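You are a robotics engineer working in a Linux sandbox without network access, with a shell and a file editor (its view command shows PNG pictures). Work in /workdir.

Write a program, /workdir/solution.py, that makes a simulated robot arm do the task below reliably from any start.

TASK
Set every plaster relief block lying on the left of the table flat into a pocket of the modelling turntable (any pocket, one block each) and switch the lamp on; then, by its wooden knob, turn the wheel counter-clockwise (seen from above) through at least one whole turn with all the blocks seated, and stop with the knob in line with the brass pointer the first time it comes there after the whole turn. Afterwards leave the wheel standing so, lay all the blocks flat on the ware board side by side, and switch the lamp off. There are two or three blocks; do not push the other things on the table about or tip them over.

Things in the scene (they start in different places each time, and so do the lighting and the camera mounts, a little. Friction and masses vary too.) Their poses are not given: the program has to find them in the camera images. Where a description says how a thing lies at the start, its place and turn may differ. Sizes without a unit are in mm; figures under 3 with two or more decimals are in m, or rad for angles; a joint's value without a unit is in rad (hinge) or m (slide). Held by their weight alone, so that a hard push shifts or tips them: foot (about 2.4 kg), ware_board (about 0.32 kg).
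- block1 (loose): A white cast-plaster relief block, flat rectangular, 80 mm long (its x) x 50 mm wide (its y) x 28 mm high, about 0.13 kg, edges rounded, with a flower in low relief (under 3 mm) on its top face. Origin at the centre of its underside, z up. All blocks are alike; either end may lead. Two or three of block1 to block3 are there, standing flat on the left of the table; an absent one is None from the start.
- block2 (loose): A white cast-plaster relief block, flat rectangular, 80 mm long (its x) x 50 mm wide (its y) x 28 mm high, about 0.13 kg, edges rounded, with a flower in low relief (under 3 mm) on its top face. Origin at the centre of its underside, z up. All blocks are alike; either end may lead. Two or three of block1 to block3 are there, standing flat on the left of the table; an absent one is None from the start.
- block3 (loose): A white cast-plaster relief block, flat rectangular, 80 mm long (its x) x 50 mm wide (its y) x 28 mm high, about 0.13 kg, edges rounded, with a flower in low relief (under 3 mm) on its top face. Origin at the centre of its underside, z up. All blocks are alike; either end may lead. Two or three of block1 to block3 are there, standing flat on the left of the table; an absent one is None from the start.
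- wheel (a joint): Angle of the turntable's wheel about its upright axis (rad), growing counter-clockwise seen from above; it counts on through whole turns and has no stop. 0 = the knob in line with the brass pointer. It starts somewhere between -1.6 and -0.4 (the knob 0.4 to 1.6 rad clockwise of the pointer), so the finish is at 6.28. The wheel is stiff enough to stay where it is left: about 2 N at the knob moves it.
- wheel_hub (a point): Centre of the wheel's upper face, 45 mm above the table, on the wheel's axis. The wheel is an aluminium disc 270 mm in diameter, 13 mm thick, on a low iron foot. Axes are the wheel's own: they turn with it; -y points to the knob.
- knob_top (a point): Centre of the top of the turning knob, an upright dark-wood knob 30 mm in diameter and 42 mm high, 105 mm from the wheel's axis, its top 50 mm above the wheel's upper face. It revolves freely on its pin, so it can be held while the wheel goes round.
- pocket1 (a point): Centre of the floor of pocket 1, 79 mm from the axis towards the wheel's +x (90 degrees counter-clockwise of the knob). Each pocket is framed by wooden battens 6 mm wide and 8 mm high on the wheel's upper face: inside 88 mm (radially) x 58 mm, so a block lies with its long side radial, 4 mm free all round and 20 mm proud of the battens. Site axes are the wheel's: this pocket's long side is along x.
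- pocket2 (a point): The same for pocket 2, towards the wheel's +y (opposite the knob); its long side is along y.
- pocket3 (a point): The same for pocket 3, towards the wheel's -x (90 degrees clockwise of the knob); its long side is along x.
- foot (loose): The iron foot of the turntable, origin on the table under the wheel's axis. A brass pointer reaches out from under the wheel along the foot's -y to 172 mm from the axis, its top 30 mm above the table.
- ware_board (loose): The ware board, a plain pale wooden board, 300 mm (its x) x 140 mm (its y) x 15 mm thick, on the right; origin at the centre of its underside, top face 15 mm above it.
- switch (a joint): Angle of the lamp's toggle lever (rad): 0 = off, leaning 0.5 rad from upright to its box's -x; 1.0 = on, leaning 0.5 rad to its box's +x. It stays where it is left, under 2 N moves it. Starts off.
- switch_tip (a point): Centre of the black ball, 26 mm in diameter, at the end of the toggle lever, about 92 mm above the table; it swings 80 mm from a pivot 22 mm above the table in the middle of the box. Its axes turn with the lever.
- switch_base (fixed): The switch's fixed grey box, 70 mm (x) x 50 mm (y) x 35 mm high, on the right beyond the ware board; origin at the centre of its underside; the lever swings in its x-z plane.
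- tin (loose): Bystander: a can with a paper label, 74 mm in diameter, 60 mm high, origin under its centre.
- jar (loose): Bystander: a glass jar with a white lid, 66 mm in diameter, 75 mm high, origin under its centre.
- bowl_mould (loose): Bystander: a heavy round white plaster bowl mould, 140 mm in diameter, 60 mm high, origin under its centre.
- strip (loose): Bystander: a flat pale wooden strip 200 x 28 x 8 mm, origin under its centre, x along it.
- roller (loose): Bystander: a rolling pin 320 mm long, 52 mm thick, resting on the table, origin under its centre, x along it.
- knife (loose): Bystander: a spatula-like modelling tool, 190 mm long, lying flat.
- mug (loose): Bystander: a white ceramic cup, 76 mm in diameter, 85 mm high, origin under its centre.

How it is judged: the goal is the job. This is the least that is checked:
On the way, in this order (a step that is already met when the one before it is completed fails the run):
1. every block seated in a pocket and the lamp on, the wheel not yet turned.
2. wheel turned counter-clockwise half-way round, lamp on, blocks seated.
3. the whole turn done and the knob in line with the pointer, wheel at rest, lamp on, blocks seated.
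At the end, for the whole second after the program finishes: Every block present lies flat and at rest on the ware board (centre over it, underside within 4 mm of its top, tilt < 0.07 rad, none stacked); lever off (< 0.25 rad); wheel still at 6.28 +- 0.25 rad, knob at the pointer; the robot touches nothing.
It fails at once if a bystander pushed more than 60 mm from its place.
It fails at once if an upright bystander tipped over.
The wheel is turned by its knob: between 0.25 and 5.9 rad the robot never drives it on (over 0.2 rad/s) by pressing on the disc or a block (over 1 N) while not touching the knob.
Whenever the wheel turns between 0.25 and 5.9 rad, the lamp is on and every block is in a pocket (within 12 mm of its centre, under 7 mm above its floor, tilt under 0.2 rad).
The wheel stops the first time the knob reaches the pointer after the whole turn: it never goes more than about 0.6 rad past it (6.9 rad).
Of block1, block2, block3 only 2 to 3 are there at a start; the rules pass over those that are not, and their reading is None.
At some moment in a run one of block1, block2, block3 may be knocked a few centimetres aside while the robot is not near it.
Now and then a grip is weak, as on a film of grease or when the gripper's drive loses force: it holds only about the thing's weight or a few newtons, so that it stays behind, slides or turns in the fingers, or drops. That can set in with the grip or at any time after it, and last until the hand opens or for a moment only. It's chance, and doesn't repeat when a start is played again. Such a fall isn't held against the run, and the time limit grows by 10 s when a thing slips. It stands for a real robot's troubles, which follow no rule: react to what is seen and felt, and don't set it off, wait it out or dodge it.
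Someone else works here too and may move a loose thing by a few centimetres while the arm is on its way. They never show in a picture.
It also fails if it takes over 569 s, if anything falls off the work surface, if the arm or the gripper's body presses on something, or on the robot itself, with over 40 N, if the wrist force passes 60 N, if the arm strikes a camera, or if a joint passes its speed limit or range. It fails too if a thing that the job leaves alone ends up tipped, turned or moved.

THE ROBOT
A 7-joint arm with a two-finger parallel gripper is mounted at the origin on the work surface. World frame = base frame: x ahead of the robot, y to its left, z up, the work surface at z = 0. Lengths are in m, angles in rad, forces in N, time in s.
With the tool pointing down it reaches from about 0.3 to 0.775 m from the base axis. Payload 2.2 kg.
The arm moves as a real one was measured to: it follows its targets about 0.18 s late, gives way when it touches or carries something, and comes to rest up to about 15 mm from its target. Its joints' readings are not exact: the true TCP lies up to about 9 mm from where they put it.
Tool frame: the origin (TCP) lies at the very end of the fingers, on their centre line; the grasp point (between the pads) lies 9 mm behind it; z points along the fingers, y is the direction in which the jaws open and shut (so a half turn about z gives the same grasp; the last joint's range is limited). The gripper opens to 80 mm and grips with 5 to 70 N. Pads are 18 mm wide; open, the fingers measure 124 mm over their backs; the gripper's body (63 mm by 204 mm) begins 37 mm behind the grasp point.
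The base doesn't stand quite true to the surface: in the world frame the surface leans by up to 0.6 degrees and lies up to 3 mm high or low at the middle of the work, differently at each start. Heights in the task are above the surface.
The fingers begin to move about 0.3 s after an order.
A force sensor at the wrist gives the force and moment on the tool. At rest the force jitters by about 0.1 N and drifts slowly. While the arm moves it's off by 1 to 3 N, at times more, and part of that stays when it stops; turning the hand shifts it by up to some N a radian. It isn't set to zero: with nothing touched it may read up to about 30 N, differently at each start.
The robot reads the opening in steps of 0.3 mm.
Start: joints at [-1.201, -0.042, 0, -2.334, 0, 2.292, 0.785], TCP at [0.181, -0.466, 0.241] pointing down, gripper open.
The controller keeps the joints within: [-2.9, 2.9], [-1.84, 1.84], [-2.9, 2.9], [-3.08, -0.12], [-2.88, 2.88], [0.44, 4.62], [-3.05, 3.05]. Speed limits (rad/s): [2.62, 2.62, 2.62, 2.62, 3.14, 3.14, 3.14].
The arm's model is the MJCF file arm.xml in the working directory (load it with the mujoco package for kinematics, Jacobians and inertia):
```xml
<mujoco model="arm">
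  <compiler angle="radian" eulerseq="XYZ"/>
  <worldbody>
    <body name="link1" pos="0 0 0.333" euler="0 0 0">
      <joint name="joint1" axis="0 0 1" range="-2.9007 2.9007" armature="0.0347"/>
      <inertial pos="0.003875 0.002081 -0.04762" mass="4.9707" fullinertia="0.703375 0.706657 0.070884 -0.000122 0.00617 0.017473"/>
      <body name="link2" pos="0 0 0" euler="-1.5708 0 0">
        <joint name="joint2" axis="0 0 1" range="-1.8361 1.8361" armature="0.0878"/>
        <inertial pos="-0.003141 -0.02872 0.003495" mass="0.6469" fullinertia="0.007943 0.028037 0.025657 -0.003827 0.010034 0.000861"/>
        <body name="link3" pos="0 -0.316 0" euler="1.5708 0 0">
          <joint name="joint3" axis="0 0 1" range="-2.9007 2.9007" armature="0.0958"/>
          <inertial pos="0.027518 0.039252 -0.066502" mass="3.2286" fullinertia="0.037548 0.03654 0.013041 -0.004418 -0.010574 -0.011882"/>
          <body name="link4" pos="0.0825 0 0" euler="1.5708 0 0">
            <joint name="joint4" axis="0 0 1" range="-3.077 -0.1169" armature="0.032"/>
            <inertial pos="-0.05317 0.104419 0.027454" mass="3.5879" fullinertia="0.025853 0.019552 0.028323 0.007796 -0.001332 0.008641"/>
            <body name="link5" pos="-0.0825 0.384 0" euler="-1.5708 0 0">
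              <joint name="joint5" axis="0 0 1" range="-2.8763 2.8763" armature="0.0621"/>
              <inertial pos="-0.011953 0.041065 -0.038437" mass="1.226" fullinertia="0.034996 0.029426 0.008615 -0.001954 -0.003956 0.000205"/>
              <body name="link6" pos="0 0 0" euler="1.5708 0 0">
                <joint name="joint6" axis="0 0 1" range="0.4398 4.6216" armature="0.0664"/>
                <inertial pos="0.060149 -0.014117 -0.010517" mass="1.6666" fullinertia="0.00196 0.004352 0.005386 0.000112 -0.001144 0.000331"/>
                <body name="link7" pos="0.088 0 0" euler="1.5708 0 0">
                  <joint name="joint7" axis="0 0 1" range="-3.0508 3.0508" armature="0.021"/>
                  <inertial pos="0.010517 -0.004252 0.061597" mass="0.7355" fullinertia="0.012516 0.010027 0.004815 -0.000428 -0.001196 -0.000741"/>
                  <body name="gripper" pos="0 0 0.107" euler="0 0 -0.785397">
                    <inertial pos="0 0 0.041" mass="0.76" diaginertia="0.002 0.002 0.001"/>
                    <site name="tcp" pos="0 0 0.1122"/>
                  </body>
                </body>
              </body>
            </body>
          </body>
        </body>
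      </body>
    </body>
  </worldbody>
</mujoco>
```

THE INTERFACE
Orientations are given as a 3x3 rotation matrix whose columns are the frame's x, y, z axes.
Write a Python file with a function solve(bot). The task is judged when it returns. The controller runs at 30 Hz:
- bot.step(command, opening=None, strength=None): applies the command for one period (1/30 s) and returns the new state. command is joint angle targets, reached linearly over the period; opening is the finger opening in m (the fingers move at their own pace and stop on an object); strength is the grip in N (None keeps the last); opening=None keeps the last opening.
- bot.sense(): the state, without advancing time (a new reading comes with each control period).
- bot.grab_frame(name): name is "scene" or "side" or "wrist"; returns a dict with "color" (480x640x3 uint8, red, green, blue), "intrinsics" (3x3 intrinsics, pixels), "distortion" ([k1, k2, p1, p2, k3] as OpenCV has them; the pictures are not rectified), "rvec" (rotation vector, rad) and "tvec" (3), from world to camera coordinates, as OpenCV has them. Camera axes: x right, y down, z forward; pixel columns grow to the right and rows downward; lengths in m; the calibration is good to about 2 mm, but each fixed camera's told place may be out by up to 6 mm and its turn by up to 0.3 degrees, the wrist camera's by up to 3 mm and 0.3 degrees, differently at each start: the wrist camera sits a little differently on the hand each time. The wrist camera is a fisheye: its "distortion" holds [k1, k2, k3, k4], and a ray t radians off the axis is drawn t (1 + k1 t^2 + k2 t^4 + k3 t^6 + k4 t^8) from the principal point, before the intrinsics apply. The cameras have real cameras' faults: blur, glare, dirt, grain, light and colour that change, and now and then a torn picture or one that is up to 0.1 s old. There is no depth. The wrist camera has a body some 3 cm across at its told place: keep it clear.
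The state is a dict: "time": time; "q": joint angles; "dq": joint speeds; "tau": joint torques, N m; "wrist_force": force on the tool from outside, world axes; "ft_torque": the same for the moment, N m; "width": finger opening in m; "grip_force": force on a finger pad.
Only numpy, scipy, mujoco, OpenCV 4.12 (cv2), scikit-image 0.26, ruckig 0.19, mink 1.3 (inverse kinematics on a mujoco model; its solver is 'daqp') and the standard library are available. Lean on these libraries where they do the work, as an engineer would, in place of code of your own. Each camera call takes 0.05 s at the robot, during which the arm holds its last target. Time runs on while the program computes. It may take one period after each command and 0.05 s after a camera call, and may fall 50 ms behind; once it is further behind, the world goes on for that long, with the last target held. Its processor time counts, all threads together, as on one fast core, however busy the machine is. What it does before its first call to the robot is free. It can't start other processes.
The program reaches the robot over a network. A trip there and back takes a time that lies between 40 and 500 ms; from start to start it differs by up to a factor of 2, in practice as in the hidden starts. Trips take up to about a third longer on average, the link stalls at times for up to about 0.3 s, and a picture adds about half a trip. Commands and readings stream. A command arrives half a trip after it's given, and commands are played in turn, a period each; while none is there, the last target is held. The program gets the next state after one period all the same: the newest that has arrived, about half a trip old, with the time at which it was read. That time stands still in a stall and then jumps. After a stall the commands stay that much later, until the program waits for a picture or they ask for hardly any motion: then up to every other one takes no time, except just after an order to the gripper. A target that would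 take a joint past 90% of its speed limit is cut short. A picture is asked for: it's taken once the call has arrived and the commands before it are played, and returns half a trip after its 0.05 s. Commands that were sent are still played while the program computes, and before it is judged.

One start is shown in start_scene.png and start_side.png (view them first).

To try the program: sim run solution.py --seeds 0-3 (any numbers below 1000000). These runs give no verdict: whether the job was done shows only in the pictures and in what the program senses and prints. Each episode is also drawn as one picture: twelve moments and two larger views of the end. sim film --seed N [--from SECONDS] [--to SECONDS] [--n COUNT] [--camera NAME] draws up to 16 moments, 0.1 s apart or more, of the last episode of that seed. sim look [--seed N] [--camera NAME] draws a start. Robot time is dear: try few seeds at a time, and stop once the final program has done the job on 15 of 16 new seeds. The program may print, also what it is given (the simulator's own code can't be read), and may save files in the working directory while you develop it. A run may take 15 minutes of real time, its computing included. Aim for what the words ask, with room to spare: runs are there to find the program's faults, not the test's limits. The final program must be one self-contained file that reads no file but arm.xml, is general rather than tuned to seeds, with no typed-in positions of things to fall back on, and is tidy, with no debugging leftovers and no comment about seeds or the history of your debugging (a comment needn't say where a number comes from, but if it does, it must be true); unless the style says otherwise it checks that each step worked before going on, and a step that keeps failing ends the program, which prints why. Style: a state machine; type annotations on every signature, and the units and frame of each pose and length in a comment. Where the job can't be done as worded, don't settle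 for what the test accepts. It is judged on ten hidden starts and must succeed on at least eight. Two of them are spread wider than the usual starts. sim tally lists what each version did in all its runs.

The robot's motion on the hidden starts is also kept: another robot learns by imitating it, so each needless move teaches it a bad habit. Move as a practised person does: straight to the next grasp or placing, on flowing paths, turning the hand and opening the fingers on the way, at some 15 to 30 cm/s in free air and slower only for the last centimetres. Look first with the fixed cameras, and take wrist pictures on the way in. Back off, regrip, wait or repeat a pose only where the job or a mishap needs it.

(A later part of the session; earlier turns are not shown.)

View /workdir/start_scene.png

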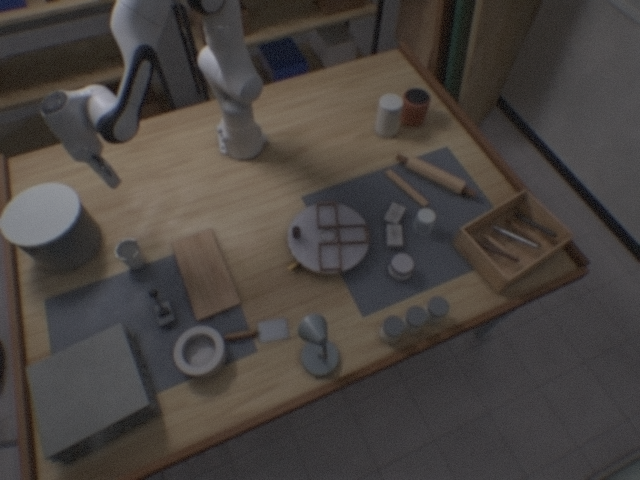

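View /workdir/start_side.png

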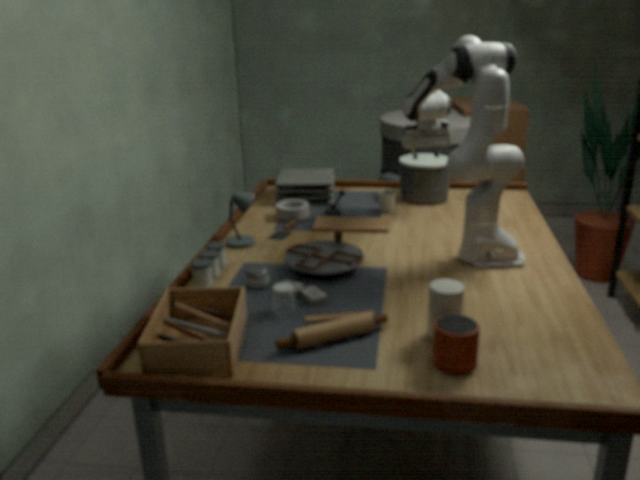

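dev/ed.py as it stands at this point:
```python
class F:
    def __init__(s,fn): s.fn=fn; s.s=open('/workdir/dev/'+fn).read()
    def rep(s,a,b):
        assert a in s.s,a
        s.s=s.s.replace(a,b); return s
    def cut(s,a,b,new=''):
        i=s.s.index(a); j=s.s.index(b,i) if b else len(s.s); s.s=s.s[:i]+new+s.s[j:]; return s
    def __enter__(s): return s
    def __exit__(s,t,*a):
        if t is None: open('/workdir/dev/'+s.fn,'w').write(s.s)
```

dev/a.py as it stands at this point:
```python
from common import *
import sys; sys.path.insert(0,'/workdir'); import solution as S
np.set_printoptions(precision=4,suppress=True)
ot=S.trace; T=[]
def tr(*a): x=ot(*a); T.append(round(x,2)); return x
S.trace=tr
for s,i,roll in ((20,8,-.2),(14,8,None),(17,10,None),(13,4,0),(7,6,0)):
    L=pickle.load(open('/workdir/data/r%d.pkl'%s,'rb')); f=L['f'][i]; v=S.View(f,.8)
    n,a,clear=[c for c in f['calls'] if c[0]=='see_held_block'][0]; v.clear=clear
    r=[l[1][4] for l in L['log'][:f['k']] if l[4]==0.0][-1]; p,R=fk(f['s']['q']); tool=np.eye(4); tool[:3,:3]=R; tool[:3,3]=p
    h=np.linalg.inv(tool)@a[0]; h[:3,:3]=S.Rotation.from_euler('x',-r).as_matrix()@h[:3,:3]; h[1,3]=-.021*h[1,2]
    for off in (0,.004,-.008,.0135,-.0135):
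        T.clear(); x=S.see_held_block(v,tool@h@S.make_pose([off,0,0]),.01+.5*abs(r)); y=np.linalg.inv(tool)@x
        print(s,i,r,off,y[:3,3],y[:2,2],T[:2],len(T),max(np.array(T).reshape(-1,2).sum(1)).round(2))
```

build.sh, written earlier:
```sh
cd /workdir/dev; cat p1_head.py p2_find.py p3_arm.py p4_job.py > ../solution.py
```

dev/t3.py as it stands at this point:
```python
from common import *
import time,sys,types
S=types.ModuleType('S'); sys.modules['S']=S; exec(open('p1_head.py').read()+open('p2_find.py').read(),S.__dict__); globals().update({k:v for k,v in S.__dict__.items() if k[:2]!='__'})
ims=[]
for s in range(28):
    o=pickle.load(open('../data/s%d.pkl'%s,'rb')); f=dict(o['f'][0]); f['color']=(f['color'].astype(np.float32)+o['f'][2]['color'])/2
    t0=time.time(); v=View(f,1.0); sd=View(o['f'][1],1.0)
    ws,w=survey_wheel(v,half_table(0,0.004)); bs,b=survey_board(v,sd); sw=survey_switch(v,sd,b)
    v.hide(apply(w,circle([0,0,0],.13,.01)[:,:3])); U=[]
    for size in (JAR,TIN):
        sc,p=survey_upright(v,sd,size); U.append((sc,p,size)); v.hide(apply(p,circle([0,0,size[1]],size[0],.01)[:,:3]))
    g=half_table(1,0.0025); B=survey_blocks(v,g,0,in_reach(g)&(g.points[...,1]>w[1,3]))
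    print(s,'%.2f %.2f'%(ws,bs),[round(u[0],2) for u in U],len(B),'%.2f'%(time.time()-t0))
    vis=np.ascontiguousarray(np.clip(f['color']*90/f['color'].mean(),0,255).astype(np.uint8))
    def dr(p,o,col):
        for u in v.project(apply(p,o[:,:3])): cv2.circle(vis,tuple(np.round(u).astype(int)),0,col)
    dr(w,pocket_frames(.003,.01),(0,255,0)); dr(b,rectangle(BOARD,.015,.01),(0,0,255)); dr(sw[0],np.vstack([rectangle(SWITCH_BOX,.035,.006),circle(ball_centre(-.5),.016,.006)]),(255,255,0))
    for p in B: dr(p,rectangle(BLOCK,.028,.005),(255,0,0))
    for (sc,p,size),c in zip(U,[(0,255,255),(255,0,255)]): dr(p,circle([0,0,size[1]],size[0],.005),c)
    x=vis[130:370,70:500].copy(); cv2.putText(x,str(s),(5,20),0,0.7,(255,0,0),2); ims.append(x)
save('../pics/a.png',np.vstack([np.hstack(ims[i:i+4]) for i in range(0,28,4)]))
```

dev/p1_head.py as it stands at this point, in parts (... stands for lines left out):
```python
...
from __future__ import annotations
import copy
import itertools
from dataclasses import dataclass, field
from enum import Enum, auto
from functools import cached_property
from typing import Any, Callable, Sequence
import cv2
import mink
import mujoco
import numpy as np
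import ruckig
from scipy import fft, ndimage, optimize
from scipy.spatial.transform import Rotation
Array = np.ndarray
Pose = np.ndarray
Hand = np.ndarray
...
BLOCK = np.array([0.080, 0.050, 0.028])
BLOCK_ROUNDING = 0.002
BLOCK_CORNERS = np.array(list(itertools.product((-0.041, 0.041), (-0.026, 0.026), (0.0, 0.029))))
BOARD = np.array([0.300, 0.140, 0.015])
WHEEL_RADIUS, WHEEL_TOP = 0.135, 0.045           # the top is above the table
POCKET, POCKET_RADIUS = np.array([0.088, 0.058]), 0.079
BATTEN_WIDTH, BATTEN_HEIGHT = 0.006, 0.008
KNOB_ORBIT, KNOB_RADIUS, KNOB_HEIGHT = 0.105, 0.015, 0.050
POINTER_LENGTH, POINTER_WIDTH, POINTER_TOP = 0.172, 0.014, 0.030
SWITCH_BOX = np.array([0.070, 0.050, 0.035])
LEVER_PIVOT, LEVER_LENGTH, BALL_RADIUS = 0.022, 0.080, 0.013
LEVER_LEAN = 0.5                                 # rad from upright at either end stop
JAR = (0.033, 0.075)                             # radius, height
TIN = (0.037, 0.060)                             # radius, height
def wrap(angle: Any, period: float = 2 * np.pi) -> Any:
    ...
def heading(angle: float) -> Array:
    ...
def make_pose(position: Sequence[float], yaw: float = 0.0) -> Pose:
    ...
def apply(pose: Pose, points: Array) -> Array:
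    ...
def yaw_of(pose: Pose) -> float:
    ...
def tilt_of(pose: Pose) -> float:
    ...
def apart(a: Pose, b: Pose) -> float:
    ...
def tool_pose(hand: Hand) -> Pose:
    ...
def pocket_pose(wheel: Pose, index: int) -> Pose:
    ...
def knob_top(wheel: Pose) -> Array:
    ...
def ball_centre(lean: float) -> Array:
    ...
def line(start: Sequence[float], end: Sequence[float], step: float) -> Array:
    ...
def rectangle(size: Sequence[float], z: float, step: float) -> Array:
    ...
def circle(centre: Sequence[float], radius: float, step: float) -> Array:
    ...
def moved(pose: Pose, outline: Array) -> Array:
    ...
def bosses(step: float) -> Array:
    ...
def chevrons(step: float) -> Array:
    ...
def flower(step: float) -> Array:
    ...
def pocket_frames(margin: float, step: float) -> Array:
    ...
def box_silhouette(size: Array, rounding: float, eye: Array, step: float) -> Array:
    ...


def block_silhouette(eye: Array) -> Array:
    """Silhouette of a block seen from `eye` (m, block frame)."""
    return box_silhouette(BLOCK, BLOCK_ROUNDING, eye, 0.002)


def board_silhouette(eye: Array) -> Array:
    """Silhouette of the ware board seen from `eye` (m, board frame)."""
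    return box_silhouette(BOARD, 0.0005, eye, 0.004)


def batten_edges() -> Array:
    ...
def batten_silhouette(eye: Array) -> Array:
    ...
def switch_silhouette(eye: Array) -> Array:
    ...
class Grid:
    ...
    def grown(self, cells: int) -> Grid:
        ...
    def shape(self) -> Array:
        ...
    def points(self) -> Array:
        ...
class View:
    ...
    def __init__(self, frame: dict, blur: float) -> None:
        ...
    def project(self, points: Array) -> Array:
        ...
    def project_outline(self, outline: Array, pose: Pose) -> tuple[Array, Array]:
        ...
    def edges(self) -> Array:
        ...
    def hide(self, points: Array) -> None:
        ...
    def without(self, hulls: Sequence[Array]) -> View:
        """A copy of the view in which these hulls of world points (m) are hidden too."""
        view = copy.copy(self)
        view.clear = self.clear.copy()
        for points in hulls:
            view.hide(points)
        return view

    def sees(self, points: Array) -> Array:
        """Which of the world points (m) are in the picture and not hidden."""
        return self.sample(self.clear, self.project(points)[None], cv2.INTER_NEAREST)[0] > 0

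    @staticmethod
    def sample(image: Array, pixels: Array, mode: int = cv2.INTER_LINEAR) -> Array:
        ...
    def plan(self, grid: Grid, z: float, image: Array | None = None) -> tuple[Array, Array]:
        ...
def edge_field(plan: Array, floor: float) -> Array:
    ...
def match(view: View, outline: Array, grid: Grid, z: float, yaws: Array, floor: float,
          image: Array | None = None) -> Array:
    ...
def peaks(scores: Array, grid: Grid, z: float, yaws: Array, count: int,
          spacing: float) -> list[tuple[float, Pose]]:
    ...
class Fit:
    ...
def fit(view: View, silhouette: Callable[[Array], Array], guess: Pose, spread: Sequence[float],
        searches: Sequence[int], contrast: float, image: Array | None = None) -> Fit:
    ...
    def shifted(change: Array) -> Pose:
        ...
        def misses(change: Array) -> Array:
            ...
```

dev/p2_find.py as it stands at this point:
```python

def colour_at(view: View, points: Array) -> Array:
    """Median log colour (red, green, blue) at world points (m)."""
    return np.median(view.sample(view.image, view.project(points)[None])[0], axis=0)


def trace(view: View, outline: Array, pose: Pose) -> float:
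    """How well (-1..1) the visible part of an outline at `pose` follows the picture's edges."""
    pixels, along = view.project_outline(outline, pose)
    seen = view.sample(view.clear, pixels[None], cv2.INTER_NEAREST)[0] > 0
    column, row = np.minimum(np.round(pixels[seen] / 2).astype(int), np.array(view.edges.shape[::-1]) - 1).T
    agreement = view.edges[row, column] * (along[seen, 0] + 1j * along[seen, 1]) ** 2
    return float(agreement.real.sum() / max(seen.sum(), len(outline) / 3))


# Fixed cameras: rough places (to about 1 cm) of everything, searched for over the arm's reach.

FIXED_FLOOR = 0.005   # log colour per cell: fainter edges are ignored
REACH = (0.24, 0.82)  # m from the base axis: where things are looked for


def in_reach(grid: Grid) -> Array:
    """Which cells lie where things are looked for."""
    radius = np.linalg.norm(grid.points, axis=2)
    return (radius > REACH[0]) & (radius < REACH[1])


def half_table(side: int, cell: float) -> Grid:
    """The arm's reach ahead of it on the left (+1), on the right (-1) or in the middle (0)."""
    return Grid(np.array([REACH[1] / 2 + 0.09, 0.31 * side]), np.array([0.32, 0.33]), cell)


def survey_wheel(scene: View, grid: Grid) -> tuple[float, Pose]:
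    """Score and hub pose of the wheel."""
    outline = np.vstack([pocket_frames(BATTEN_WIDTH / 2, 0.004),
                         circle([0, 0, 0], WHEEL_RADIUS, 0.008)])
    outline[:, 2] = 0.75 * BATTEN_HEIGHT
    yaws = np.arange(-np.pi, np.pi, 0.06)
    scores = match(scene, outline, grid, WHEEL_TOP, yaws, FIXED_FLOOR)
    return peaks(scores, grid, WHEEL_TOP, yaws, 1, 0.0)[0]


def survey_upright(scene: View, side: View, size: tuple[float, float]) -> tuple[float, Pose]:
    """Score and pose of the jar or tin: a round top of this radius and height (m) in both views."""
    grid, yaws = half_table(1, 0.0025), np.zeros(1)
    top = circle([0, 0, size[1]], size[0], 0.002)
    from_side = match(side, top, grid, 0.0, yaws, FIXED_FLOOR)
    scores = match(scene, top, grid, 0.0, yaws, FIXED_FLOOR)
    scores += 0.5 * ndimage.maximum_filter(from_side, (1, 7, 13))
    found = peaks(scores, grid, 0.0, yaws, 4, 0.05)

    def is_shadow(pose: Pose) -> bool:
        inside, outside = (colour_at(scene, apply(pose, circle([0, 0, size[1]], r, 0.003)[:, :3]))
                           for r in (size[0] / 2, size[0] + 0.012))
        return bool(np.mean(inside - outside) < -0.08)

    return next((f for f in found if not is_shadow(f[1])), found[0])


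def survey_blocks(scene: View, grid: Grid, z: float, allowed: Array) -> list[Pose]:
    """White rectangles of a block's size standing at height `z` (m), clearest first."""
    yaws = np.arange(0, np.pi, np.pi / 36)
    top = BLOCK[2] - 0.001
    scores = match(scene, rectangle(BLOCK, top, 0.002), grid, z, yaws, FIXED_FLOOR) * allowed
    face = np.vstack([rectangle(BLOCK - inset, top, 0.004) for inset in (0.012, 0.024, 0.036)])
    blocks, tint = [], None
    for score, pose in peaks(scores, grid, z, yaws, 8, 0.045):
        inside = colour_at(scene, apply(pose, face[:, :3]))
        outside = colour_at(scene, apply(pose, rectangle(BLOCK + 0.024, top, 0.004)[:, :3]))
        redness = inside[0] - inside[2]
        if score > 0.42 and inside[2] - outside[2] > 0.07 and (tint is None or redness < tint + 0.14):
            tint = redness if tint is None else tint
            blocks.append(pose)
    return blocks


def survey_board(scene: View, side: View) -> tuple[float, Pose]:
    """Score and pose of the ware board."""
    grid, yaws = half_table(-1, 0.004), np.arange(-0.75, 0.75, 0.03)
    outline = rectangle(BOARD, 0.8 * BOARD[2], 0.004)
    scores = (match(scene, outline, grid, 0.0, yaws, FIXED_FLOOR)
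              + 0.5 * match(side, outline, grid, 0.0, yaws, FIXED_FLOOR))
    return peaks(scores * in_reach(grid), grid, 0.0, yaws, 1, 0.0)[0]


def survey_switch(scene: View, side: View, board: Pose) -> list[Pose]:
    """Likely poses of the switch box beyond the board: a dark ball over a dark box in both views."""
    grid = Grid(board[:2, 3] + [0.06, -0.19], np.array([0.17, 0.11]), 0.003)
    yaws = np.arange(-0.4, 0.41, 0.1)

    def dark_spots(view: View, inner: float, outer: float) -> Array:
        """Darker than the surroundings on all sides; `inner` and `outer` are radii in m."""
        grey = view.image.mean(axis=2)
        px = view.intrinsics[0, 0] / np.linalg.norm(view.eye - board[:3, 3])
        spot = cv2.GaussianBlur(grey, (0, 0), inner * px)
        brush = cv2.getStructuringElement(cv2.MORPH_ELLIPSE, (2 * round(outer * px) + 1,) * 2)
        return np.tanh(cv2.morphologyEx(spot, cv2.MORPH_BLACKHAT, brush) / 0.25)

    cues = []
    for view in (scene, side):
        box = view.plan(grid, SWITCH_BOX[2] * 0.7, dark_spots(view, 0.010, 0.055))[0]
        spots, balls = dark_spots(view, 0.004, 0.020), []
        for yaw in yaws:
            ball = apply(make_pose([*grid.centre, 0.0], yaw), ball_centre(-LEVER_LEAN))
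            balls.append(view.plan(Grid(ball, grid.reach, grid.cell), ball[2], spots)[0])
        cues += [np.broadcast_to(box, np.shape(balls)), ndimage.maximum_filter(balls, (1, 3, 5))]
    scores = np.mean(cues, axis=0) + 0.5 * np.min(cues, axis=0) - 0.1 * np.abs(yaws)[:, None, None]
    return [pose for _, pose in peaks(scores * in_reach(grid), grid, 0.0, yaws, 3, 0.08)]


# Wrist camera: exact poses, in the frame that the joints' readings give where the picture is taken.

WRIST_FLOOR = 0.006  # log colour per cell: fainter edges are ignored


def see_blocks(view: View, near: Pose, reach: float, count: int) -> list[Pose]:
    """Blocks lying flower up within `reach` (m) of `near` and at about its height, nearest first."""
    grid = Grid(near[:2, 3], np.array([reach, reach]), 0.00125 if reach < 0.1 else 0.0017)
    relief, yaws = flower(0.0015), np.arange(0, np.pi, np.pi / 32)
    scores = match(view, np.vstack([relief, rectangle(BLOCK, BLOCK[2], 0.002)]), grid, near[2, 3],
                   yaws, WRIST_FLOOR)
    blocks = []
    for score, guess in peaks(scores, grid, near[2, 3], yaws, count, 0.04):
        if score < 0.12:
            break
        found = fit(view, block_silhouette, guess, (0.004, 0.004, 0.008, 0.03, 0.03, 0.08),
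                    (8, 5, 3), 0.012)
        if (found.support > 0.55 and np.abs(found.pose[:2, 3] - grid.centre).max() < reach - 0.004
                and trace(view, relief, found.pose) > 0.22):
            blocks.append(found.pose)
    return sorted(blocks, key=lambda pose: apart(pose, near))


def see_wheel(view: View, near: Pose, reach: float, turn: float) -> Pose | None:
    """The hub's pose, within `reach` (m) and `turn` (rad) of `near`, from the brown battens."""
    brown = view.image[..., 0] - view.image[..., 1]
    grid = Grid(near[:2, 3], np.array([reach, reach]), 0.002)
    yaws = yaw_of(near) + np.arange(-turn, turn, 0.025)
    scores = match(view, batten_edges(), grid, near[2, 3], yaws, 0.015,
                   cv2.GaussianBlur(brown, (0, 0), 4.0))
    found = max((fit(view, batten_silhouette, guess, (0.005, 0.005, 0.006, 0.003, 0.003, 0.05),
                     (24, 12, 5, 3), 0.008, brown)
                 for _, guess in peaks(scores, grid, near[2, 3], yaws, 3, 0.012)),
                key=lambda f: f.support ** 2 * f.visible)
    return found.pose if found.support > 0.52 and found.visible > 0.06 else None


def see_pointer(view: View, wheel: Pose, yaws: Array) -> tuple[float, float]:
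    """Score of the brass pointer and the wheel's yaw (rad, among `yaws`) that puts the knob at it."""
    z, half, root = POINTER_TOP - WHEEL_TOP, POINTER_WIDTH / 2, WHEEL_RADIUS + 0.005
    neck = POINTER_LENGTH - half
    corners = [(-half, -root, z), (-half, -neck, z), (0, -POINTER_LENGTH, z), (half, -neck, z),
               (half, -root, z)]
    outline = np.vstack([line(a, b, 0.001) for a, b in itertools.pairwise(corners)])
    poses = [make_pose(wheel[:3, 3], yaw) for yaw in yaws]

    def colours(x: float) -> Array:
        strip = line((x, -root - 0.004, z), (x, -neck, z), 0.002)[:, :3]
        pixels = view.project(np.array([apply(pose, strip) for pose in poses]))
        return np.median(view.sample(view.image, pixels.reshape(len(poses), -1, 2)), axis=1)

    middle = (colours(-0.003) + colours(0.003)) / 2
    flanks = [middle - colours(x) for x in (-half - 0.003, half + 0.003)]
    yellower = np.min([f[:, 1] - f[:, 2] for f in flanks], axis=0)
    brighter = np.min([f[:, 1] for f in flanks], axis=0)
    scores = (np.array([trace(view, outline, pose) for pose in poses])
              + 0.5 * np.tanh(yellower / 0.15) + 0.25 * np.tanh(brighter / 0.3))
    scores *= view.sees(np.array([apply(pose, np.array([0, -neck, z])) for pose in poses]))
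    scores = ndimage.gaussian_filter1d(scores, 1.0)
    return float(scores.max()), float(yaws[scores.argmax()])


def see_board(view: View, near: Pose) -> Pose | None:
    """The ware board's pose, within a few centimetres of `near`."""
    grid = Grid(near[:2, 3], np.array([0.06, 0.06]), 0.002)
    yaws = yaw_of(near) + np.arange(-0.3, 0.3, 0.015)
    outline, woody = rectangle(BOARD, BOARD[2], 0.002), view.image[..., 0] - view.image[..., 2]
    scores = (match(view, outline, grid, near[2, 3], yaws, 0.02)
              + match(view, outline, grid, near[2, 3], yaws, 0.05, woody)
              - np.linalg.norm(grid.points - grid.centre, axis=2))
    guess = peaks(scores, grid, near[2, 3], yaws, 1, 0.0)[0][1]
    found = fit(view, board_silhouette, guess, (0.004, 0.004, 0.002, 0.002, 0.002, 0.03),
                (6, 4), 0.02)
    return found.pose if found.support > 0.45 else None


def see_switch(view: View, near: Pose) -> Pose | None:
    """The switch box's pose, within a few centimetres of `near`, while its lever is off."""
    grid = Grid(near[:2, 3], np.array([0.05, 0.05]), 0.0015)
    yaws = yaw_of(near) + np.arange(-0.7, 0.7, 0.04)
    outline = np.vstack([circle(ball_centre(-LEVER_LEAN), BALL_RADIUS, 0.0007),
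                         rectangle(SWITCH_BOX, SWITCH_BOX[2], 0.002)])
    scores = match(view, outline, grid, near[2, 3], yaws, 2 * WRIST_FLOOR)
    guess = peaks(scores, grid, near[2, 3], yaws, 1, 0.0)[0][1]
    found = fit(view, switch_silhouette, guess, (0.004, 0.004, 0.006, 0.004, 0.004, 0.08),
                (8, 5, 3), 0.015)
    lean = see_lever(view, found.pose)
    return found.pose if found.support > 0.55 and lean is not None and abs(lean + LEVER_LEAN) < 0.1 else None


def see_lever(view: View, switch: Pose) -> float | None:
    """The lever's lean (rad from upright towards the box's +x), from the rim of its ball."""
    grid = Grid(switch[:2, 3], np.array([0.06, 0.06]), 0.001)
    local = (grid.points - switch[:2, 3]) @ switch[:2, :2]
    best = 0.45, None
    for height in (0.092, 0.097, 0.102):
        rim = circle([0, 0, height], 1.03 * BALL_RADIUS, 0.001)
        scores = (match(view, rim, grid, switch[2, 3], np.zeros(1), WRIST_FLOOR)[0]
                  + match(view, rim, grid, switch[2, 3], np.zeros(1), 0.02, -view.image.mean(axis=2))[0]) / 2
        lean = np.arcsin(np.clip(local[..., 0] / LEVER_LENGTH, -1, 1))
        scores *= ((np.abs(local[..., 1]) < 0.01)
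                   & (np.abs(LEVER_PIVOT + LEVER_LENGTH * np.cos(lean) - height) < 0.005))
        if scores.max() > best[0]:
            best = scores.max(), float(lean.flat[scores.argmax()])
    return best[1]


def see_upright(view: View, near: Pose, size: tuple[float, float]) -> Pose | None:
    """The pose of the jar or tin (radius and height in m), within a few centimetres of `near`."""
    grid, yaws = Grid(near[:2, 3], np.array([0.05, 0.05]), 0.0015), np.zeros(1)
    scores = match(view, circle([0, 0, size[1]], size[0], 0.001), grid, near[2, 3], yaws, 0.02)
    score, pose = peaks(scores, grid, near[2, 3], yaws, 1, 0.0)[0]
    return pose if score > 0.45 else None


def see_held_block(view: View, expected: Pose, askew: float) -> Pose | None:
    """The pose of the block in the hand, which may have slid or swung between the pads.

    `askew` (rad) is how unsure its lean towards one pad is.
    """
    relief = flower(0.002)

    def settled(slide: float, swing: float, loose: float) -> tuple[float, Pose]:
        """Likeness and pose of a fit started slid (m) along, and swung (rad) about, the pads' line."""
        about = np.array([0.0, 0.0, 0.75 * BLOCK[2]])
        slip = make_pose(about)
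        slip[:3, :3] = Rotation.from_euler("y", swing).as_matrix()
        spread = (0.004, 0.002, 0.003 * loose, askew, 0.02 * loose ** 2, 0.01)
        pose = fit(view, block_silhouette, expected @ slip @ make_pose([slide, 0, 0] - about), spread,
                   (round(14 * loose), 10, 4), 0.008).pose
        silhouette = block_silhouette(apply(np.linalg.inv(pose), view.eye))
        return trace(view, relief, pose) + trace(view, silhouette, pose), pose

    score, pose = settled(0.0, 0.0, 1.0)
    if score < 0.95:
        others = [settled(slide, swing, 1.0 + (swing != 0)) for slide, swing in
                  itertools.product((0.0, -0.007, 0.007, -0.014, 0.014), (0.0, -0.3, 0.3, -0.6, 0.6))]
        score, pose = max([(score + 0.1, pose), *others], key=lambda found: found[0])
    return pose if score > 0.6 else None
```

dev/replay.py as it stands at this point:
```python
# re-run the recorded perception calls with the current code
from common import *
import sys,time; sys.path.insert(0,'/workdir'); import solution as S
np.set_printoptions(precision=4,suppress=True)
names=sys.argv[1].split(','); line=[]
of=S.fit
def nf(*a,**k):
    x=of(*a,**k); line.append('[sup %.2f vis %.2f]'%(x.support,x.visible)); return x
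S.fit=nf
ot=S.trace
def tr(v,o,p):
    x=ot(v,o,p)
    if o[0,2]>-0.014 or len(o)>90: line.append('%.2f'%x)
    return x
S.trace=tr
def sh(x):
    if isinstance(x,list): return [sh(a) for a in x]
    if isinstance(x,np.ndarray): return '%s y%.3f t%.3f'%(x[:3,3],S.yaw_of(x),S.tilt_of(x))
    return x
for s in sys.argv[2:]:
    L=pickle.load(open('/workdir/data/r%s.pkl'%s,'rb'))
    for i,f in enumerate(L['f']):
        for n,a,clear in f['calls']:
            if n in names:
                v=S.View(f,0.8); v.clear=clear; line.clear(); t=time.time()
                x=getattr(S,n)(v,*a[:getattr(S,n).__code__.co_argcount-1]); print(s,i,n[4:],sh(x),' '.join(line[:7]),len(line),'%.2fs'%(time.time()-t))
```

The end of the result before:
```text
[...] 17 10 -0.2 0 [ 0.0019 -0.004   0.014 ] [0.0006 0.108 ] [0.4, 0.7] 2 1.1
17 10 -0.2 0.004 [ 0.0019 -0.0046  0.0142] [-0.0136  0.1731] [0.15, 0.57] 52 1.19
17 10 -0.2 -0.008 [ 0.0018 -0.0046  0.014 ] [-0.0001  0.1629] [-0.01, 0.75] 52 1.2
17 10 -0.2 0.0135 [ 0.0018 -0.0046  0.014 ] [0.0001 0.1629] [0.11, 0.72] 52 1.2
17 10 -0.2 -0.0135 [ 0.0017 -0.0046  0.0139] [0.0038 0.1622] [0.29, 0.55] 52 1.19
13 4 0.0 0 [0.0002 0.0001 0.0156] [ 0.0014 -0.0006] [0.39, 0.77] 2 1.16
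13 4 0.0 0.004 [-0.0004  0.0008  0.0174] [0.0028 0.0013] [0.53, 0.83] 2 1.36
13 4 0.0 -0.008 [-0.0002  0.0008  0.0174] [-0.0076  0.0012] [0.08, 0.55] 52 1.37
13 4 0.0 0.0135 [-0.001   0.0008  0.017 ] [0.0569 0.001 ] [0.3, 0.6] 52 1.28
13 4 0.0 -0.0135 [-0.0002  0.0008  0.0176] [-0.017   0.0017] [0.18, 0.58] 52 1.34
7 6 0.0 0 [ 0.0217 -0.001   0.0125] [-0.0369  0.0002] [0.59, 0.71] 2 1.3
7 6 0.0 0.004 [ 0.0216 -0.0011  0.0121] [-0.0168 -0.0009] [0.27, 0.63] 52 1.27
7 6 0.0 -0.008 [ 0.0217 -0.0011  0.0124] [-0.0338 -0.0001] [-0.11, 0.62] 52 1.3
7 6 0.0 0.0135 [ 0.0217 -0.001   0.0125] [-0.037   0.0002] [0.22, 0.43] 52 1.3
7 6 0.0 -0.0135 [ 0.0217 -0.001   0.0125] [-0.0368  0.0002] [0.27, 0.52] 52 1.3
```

```bash
cd /workdir/dev; python - <<'E'
from ed import F
with F('p1_head.py') as f:
    f.rep('''    def sees(self''','''    def in_frame(self, pose: Pose) -> View:
        """A copy of the view that takes points in the frame `pose` in place of world points."""
        view = copy.copy(self)
        view.rotation, view.tvec = self.rotation @ pose[:3, :3], self.rotation @ pose[:3, 3] + self.tvec
        view.rvec, view.eye = Rotation.from_matrix(view.rotation).as_rotvec(), -view.rotation.T @ view.tvec
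        return view

    def sees(self''')
with F('p2_find.py') as f:
    f.cut("    relief = flower(0.002)\n\n    def settled",None,'''    relief, grid, yaws = flower(0.002), Grid(np.zeros(2), np.array([0.024, 0.004]), 0.0008), np.zeros(1)
    near_end = np.sign(apply(np.linalg.inv(expected), view.eye)[0]) * BLOCK[0] / 2
    outline = np.vstack([relief, rectangle(BLOCK - 0.001, BLOCK[2], 0.002),
                         line((near_end, -0.022, 0.0), (near_end, 0.022, 0.0), 0.001)])
    best = 0.7, None
    for swing in (0.0, -0.2, 0.2, -0.4, 0.4, -0.6, 0.6):
        pads = np.array([0.0, 0.0, 0.75 * BLOCK[2]])
        turn = make_pose(pads)
        turn[:3, :3] = Rotation.from_euler("y", swing).as_matrix()
        frame = expected @ turn @ make_pose(-pads)
        scores = match(view.in_frame(frame), outline, grid, 0.0, yaws, 0.004)
        for _, slid in peaks(scores, grid, 0.0, yaws, 3, 0.005):
            spread = (0.002, 0.002, 0.004, askew, 0.1 if swing else 0.04, 0.01)
            pose = fit(view, block_silhouette, frame @ slid, spread, (10, 6, 4), 0.008).pose
            silhouette = block_silhouette(apply(np.linalg.inv(pose), view.eye))
            likeness = trace(view, relief, pose) + trace(view, silhouette, pose) - 0.2 * abs(swing)
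            if likeness > best[0]:
                best = likeness, pose
        if best[0] > 1.05:
            break
    return best[1]

''')
E
sh build.sh; time python a.py;  sed -i 's/x=getattr(S,n)(v,\*a\[:getattr(S,n).__code__.co_argcount-1\])/x=getattr(S,n)(v,*(a if n!="see_held_block" else (a[0],max(0.01,a[1]) if len(a)>1 else 0.01)))/; s/line\[:7\]/line[:9]/' replay.py; python replay.py see_held_block 14 26 7 13 17
```

```text
20 8 -0.2 0 [-0.0034 -0.0042  0.0172] [0.0164 0.1835] [0.62, 0.8] 6 1.42
20 8 -0.2 0.004 [-0.0034 -0.0042  0.0172] [0.0164 0.1835] [0.62, 0.8] 6 1.42
20 8 -0.2 -0.008 [-0.0034 -0.0042  0.0172] [0.0164 0.1835] [0.62, 0.8] 6 1.42
20 8 -0.2 0.0135 [-0.0034 -0.0042  0.0172] [0.0162 0.1839] [0.62, 0.8] 6 1.42
20 8 -0.2 -0.0135 [-0.0034 -0.0042  0.0172] [0.0159 0.1835] [0.62, 0.8] 6 1.42
14 8 -0.2 0 [ 0.0142 -0.0036  0.016 ] [0.0266 0.1489] [0.18, 0.65] 42 0.87
14 8 -0.2 0.004 [-0.0081 -0.0025  0.0162] [0.3093 0.2484] [0.18, 0.65] 42 0.94
14 8 -0.2 -0.008 [-0.0079 -0.0021  0.016 ] [0.3009 0.1736] [0.18, 0.65] 42 1.01
14 8 -0.2 0.0135 [ 0.0023 -0.0029  0.0217] [-0.0987  0.1535] [0.18, 0.65] 42 1.07
14 8 -0.2 -0.0135 [ 0.002  -0.0027  0.0158] [0.0327 0.0825] [0.18, 0.66] 42 0.86
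17 10 -0.2 0 [ 0.0019 -0.004   0.0139] [0.0008 0.1097] [0.39, 0.7] 6 1.09
17 10 -0.2 0.004 [ 0.0019 -0.004   0.0139] [0.0008 0.1097] [0.39, 0.7] 6 1.09
17 10 -0.2 -0.008 [ 0.0019 -0.004   0.0139] [0.0008 0.1097] [0.39, 0.7] 6 1.09
17 10 -0.2 0.0135 [ 0.0019 -0.004   0.0139] [0.0018 0.1096] [0.39, 0.7] 6 1.09
17 10 -0.2 -0.0135 [ 0.0019 -0.004   0.0139] [0.0015 0.1097] [0.39, 0.7] 6 1.09
13 4 0.0 0 [-0.0006  0.0008  0.0175] [0.0144 0.001 ] [0.53, 0.82] 6 1.35
13 4 0.0 0.004 [-0.0006  0.0008  0.0175] [0.0144 0.001 ] [0.53, 0.82] 6 1.35
13 4 0.0 -0.008 [-0.0006  0.0008  0.0175] [0.0144 0.001 ] [0.53, 0.82] 6 1.35
13 4 0.0 0.0135 [-0.0006  0.0008  0.0175] [0.0143 0.0011] [0.53, 0.82] 6 1.35
13 4 0.0 -0.0135 [-0.0006  0.0008  0.0174] [0.0139 0.0011] [0.53, 0.82] 6 1.35
7 6 0.0 0 [ 0.0218 -0.001   0.0126] [-0.045  0.001] [0.6, 0.7] 6 1.3
7 6 0.0 0.004 [ 0.0218 -0.001   0.0126] [-0.045  0.001] [0.6, 0.7] 6 1.3
7 6 0.0 -0.008 [ 0.0218 -0.001   0.0126] [-0.045  0.001] [0.6, 0.7] 6 1.3
7 6 0.0 0.0135 [ 0.0218 -0.001   0.0126] [-0.0448  0.001 ] [0.6, 0.7] 6 1.3
7 6 0.0 -0.0135 [ 0.0218 -0.001   0.0126] [-0.0474  0.0005] [0.59, 0.69] 6 1.28
14 4 held_block [0.6131 0.0065 0.0954] y0.350 t0.045 [sup 0.96 vis 0.71] 0.50 0.85 [sup 0.76 vis 0.82] 0.14 0.63 [sup 0.77 vis 1.00] 0.21 0.48 9 0.05s
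14 6 held_block [0.5044 0.0485 0.0974] y1.992 t0.010 [sup 0.72 vis 0.63] 0.48 0.49 [sup 0.88 vis 0.83] 0.08 0.51 [sup 0.86 vis 0.72] 0.58 0.70 9 0.04s
14 8 held_block [ 0.5682 -0.0909  0.0927] y1.990 t0.057 [sup 0.87 vis 0.76] 0.28 0.69 [sup 0.85 vis 0.84] 0.16 0.64 [sup 0.82 vis 0.68] 0.01 0.63 63 0.27s
14 13 held_block [ 0.3839 -0.3455  0.1119] y1.604 t0.044 [sup 0.86 vis 0.71] 0.47 0.67 [sup 0.73 vis 0.82] 0.08 0.39 [sup 0.69 vis 0.92] 0.12 0.38 9 0.05s
14 15 held_block [ 0.4671 -0.3534  0.1201] y1.579 t0.005 [sup 0.81 vis 0.66] 0.48 0.69 [sup 0.70 vis 0.73] 0.25 0.53 [sup 0.66 vis 0.56] 0.07 0.50 9 0.04s
14 17 held_block [ 0.5488 -0.3523  0.1204] y1.597 t0.012 [sup 0.84 vis 0.62] 0.45 0.67 [sup 0.79 vis 0.73] 0.16 0.46 [sup 0.79 vis 0.52] 0.38 0.50 9 0.05s
26 4 held_block [0.4604 0.0984 0.0995] y2.701 t0.011 [sup 0.92 vis 0.70] 0.56 0.76 [sup 0.84 vis 0.81] 0.14 0.53 [sup 0.71 vis 0.61] 0.32 0.61 9 0.05s
26 6 held_block [0.565  0.1295 0.0988] y1.082 t0.005 [sup 0.86 vis 0.69] 0.61 0.75 [sup 0.70 vis 0.81] 0.04 0.71 [sup 0.62 vis 0.84] 0.22 0.60 9 0.05s
26 11 held_block [ 0.4074 -0.2214  0.1141] y-1.626 t0.031 [sup 0.89 vis 0.73] 0.47 0.63 [sup 0.67 vis 0.84] 0.17 0.44 [sup 0.75 vis 0.66] 0.10 0.58 9 0.05s
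26 13 held_block [ 0.487  -0.2398  0.1198] y1.563 t0.027 [sup 0.88 vis 0.71] 0.45 0.68 [sup 0.67 vis 0.83] 0.18 0.40 [sup 0.76 vis 0.64] 0.16 0.54 9 0.05s
7 4 held_block [0.6015 0.1447 0.0995] y1.805 t0.031 [sup 0.80 vis 0.71] 0.58 0.70 [sup 0.72 vis 0.80] 0.33 0.56 [sup 0.65 vis 0.64] 0.09 0.59 9 0.05s
7 6 held_block [ 0.6385 -0.0095  0.1025] y1.803 t0.044 [sup 0.91 vis 0.84] 0.60 0.70 [sup 0.67 vis 1.00] 0.22 0.57 [sup 0.49 vis 0.76] 0.26 0.43 9 0.05s
13 4 held_block [0.5602 0.0836 0.0999] y1.447 t0.014 [sup 0.95 vis 0.73] 0.53 0.82 [sup 0.85 vis 0.84] 0.13 0.63 [sup 0.80 vis 0.65] 0.22 0.65 9 0.05s
13 6 held_block [0.5634 0.084  0.0912] y1.507 t0.016 [sup 0.96 vis 0.73] 0.53 0.85 [sup 0.78 vis 0.82] 0.18 0.63 [sup 0.80 vis 0.64] 0.25 0.68 9 0.05s
13 7 held_block [0.5618 0.0829 0.091 ] y1.453 t0.015 [sup 0.93 vis 0.73] 0.53 0.84 [sup 0.84 vis 0.82] 0.22 0.59 [sup 0.82 vis 0.65] 0.23 0.66 9 0.05s
13 9 held_block [ 0.6382 -0.0108  0.1103] y3.025 t0.004 [sup 0.98 vis 0.58] 0.46 0.78 [sup 0.75 vis 0.75] 0.13 0.64 [sup 0.77 vis 0.51] 0.22 0.54 9 0.04s
13 11 held_block [ 0.5593 -0.079   0.1138] y1.435 t0.008 [sup 0.90 vis 0.60] 0.45 0.64 [sup 0.75 vis 0.71] 0.24 0.69 [sup 0.72 vis 0.74] 0.08 0.60 9 0.04s
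13 13 held_block [ 0.551  -0.071   0.0947] y1.501 t0.010 [sup 0.98 vis 0.61] 0.47 0.83 [sup 0.71 vis 0.70] 0.27 0.61 [sup 0.77 vis 0.65] -0.02 0.66 9 0.04s
13 18 held_block [ 0.6323 -0.0035  0.0976] y3.010 t0.104 [sup 0.73 vis 0.64] 0.46 0.37 [sup 0.70 vis 0.74] 0.19 0.51 [sup 0.69 vis 0.57] 0.04 0.47 27 0.10s
13 25 held_block [ 0.4199 -0.2413  0.1124] y1.660 t0.001 [sup 0.97 vis 0.73] 0.49 0.87 [sup 0.71 vis 0.82] 0.23 0.51 [sup 0.78 vis 0.62] 0.36 0.65 9 0.04s
13 27 held_block [ 0.5103 -0.235   0.1249] y1.651 t0.022 [sup 1.00 vis 0.62] 0.47 0.87 [sup 0.74 vis 0.71] 0.22 0.54 [sup 0.75 vis 0.52] 0.32 0.57 9 0.04s
13 29 held_block [ 0.5903 -0.2283  0.1197] y1.650 t0.013 [sup 0.99 vis 0.62] 0.46 0.87 [sup 0.82 vis 0.72] 0.19 0.52 [sup 0.78 vis 0.53] 0.35 0.55 9 0.04s
17 4 held_block [0.5686 0.0565 0.1052] y1.676 t0.020 [sup 0.89 vis 0.69] 0.62 0.80 [sup 0.79 vis 0.80] 0.16 0.71 [sup 0.73 vis 0.84] 0.13 0.56 9 0.03s
17 6 held_block [ 0.5832 -0.1037  0.1028] y1.690 t0.018 [sup 0.79 vis 0.68] 0.45 0.64 [sup 0.77 vis 0.80] 0.11 0.55 [sup 0.77 vis 0.59] 0.35 0.43 9 0.04s
17 10 held_block [ 0.6517 -0.0197  0.1009] y-3.019 t0.127 [sup 0.96 vis 0.73] 0.49 0.76 [sup 0.82 vis 0.83] 0.08 0.61 [sup 0.83 vis 0.84] -0.01 0.62 9 0.05s
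17 16 held_block [ 0.3512 -0.3242  0.1156] y1.658 t0.032 [sup 0.93 vis 0.69] 0.58 0.83 [sup 0.76 vis 0.61] 0.47 0.59 [sup 0.75 vis 0.78] 0.24 0.46 9 0.05s
17 18 held_block [ 0.4266 -0.327   0.12  ] y1.625 t0.014 [sup 0.81 vis 0.69] 0.62 0.64 [sup 0.79 vis 0.61] 0.20 0.62 [sup 0.73 vis 0.79] 0.28 0.40 9 0.05s
17 20 held_block [ 0.5122 -0.32    0.1197] y1.614 t0.029 [sup 0.93 vis 0.67] 0.62 0.84 [sup 0.75 vis 0.60] 0.37 0.63 [sup 0.75 vis 0.77] 0.29 0.45 9 0.05s

real	0m3.278s
user	0m3.472s
sys	0m0.243s
```

```bash
cd /workdir/dev; python - <<'E'
from ed import F
with F('p2_find.py') as f:
    f.rep("pose = fit(view, block_silhouette, frame @ slid, spread, (10, 6, 4), 0.008).pose","pose = fit(view, block_features, frame @ slid, spread, (10, 6, 4), 0.006).pose")
    f.rep("trace(view, silhouette, pose) - 0.2 * abs(swing)","trace(view, silhouette, pose)\n            likeness -= 0.2 * abs(swing) + 6.0 * abs(slid[0, 3])")
with F('p1_head.py') as f:
    f.rep("def board_silhouette",'''def block_features(eye: Array) -> Array:
    """Silhouette and bosses of a block seen from `eye` (m, block frame)."""
    return np.vstack([block_silhouette(eye), bosses(0.003)])


def board_silhouette''')
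E
sh build.sh; python a.py;  python replay.py see_held_block 14 26 7 13 17 | cut -c1-110
```

```text
20 8 -0.2 0 [-0.0033 -0.0043  0.0173] [0.0004 0.1964] [0.63, 0.8] 6 1.43
20 8 -0.2 0.004 [-0.0033 -0.0043  0.0173] [0.0004 0.1964] [0.63, 0.8] 6 1.43
20 8 -0.2 -0.008 [-0.0033 -0.0043  0.0173] [0.0004 0.1964] [0.63, 0.8] 6 1.43
20 8 -0.2 0.0135 [-0.0033 -0.0043  0.0174] [0.0006 0.198 ] [0.62, 0.8] 6 1.42
20 8 -0.2 -0.0135 [-0.0033 -0.0043  0.0174] [0.0006 0.1976] [0.62, 0.8] 6 1.42
14 8 -0.2 0 [ 0.0017 -0.0038  0.0166] [0.0188 0.2006] [0.52, 0.69] 6 1.21
14 8 -0.2 0.004 [ 0.0017 -0.0038  0.0166] [0.0188 0.2006] [0.52, 0.69] 6 1.21
14 8 -0.2 -0.008 [ 0.0017 -0.0038  0.0166] [0.0188 0.2006] [0.52, 0.69] 6 1.21
14 8 -0.2 0.0135 [ 0.0017 -0.0038  0.0165] [0.0201 0.2004] [0.53, 0.69] 6 1.22
14 8 -0.2 -0.0135 [ 0.0017 -0.0038  0.0165] [0.0191 0.2016] [0.53, 0.69] 6 1.22
17 10 -0.2 0 [ 0.0018 -0.0047  0.0145] [0.0052 0.1866] [0.49, 0.73] 6 1.22
17 10 -0.2 0.004 [ 0.0018 -0.0047  0.0145] [0.0052 0.1866] [0.49, 0.73] 6 1.22
17 10 -0.2 -0.008 [ 0.0018 -0.0047  0.0145] [0.0052 0.1866] [0.49, 0.73] 6 1.22
17 10 -0.2 0.0135 [ 0.0017 -0.0047  0.0145] [0.0067 0.1853] [0.5, 0.73] 6 1.23
17 10 -0.2 -0.0135 [ 0.0018 -0.0047  0.0146] [0.0048 0.186 ] [0.49, 0.73] 6 1.22
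13 4 0.0 0 [-0.0004  0.0009  0.0173] [-0.0008  0.0028] [0.54, 0.84] 6 1.38
13 4 0.0 0.004 [-0.0004  0.0009  0.0173] [-0.0008  0.0028] [0.54, 0.84] 6 1.38
13 4 0.0 -0.008 [-0.0004  0.0009  0.0173] [-0.0008  0.0028] [0.54, 0.84] 6 1.38
13 4 0.0 0.0135 [-0.0004  0.0009  0.0173] [-0.0009  0.003 ] [0.55, 0.84] 6 1.39
13 4 0.0 -0.0135 [-0.0004  0.0009  0.0174] [-0.0001  0.0036] [0.54, 0.83] 6 1.37
7 6 0.0 0 [ 0.0217 -0.0009  0.013 ] [-0.0372 -0.0015] [0.6, 0.7] 6 1.3
7 6 0.0 0.004 [ 0.0217 -0.0009  0.013 ] [-0.0372 -0.0015] [0.6, 0.7] 6 1.3
7 6 0.0 -0.008 [ 0.0217 -0.0009  0.013 ] [-0.0372 -0.0015] [0.6, 0.7] 6 1.3
7 6 0.0 0.0135 [ 0.0217 -0.0009  0.013 ] [-0.0375 -0.0017] [0.6, 0.7] 6 1.3
7 6 0.0 -0.0135 [ 0.0217 -0.001   0.013 ] [-0.0372 -0.0015] [0.6, 0.7] 6 1.3
14 4 held_block [0.6131 0.0064 0.0952] y0.352 t0.047 [sup 0.90 vis 0.79] 0.50 0.85 [sup 0.66 vis 0.88] 0.23 0.
14 6 held_block [0.5045 0.0486 0.0975] y1.994 t0.022 [sup 0.60 vis 0.61] 0.49 0.43 [sup 0.72 vis 0.89] 0.14 0.
14 8 held_block [ 0.5662 -0.0912  0.095 ] y1.986 t0.152 [sup 0.78 vis 0.83] 0.55 0.74 [sup 0.80 vis 0.88] 0.27
14 13 held_block [ 0.384  -0.3457  0.1118] y1.604 t0.031 [sup 0.88 vis 0.79] 0.45 0.68 [sup 0.69 vis 0.88] 0.1
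14 15 held_block [ 0.467  -0.3535  0.1198] y1.575 t0.007 [sup 0.82 vis 0.79] 0.49 0.67 [sup 0.73 vis 0.88] 0.2
14 17 held_block [ 0.5486 -0.3525  0.1194] y1.598 t0.020 [sup 0.79 vis 0.74] 0.47 0.66 [sup 0.76 vis 0.82] 0.2
26 4 held_block [0.4606 0.0983 0.0997] y2.703 t0.006 [sup 0.83 vis 0.78] 0.57 0.79 [sup 0.64 vis 0.87] 0.29 0.
26 6 held_block [0.5651 0.1295 0.0987] y1.083 t0.007 [sup 0.86 vis 0.77] 0.61 0.75 [sup 0.56 vis 0.84] 0.33 0.
26 11 held_block [ 0.4075 -0.2218  0.1146] y-1.622 t0.006 [sup 0.77 vis 0.82] 0.48 0.64 [sup 0.66 vis 0.90] 0.
26 13 held_block [ 0.4869 -0.2395  0.1193] y1.564 t0.062 [sup 0.73 vis 0.80] 0.40 0.67 [sup 0.64 vis 0.89] 0.2
7 4 held_block [0.6014 0.1446 0.0989] y1.810 t0.012 [sup 0.83 vis 0.79] 0.59 0.69 [sup 0.68 vis 0.87] 0.34 0.5
7 6 held_block [ 0.6384 -0.0095  0.1021] y1.802 t0.037 [sup 0.82 vis 0.90] 0.60 0.70 [sup 0.62 vis 0.97] 0.21 
13 4 held_block [0.5601 0.0834 0.1   ] y1.453 t0.002 [sup 0.90 vis 0.82] 0.54 0.84 [sup 0.60 vis 0.90] 0.15 0.
13 6 held_block [0.5633 0.0839 0.0912] y1.508 t0.007 [sup 0.91 vis 0.82] 0.54 0.85 [sup 0.74 vis 0.88] 0.25 0.
13 7 held_block [0.5618 0.0828 0.091 ] y1.455 t0.004 [sup 0.90 vis 0.82] 0.54 0.85 [sup 0.77 vis 0.88] 0.25 0.
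13 9 held_block [ 0.638  -0.0109  0.1097] y3.025 t0.007 [sup 0.88 vis 0.67] 0.50 0.78 [sup 0.60 vis 0.84] 0.16
13 11 held_block [ 0.5595 -0.0785  0.1136] y1.434 t0.049 [sup 0.74 vis 0.72] 0.48 0.64 [sup 0.65 vis 0.80] 0.2
13 13 held_block [ 0.5511 -0.0704  0.0948] y1.502 t0.048 [sup 0.77 vis 0.72] 0.50 0.82 [sup 0.66 vis 0.81] 0.2
13 18 held_block [ 0.6325 -0.0036  0.0968] y3.009 t0.110 [sup 0.77 vis 0.75] 0.47 0.31 [sup 0.67 vis 0.83] 0.2
13 25 held_block [ 0.4198 -0.2408  0.113 ] y1.657 t0.035 [sup 0.77 vis 0.76] 0.56 0.82 [sup 0.64 vis 0.88] 0.2
13 27 held_block [ 0.5102 -0.2343  0.1256] y1.650 t0.018 [sup 0.83 vis 0.72] 0.51 0.80 [sup 0.65 vis 0.83] 0.2
13 29 held_block [ 0.5903 -0.2278  0.1202] y1.647 t0.017 [sup 0.83 vis 0.74] 0.49 0.85 [sup 0.63 vis 0.82] 0.2
17 4 held_block [0.5688 0.057  0.1043] y1.687 t0.070 [sup 0.78 vis 0.77] 0.65 0.81 [sup 0.68 vis 0.87] 0.23 0.
17 6 held_block [ 0.5831 -0.1033  0.103 ] y1.690 t0.049 [sup 0.81 vis 0.77] 0.49 0.62 [sup 0.62 vis 0.87] 0.08
17 10 held_block [ 0.6517 -0.0197  0.1007] y-3.017 t0.129 [sup 0.87 vis 0.82] 0.50 0.75 [sup 0.66 vis 0.88] 0.
17 16 held_block [ 0.3512 -0.3243  0.1155] y1.660 t0.042 [sup 0.90 vis 0.78] 0.58 0.85 [sup 0.66 vis 0.60] 0.4
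17 18 held_block [ 0.4264 -0.3254  0.1197] y1.628 t0.006 [sup 0.89 vis 0.76] 0.60 0.81 [sup 0.81 vis 0.55] 0.4
17 20 held_block [ 0.5122 -0.3202  0.1196] y1.615 t0.045 [sup 0.85 vis 0.73] 0.61 0.82 [sup 0.66 vis 0.57] 0.4
```

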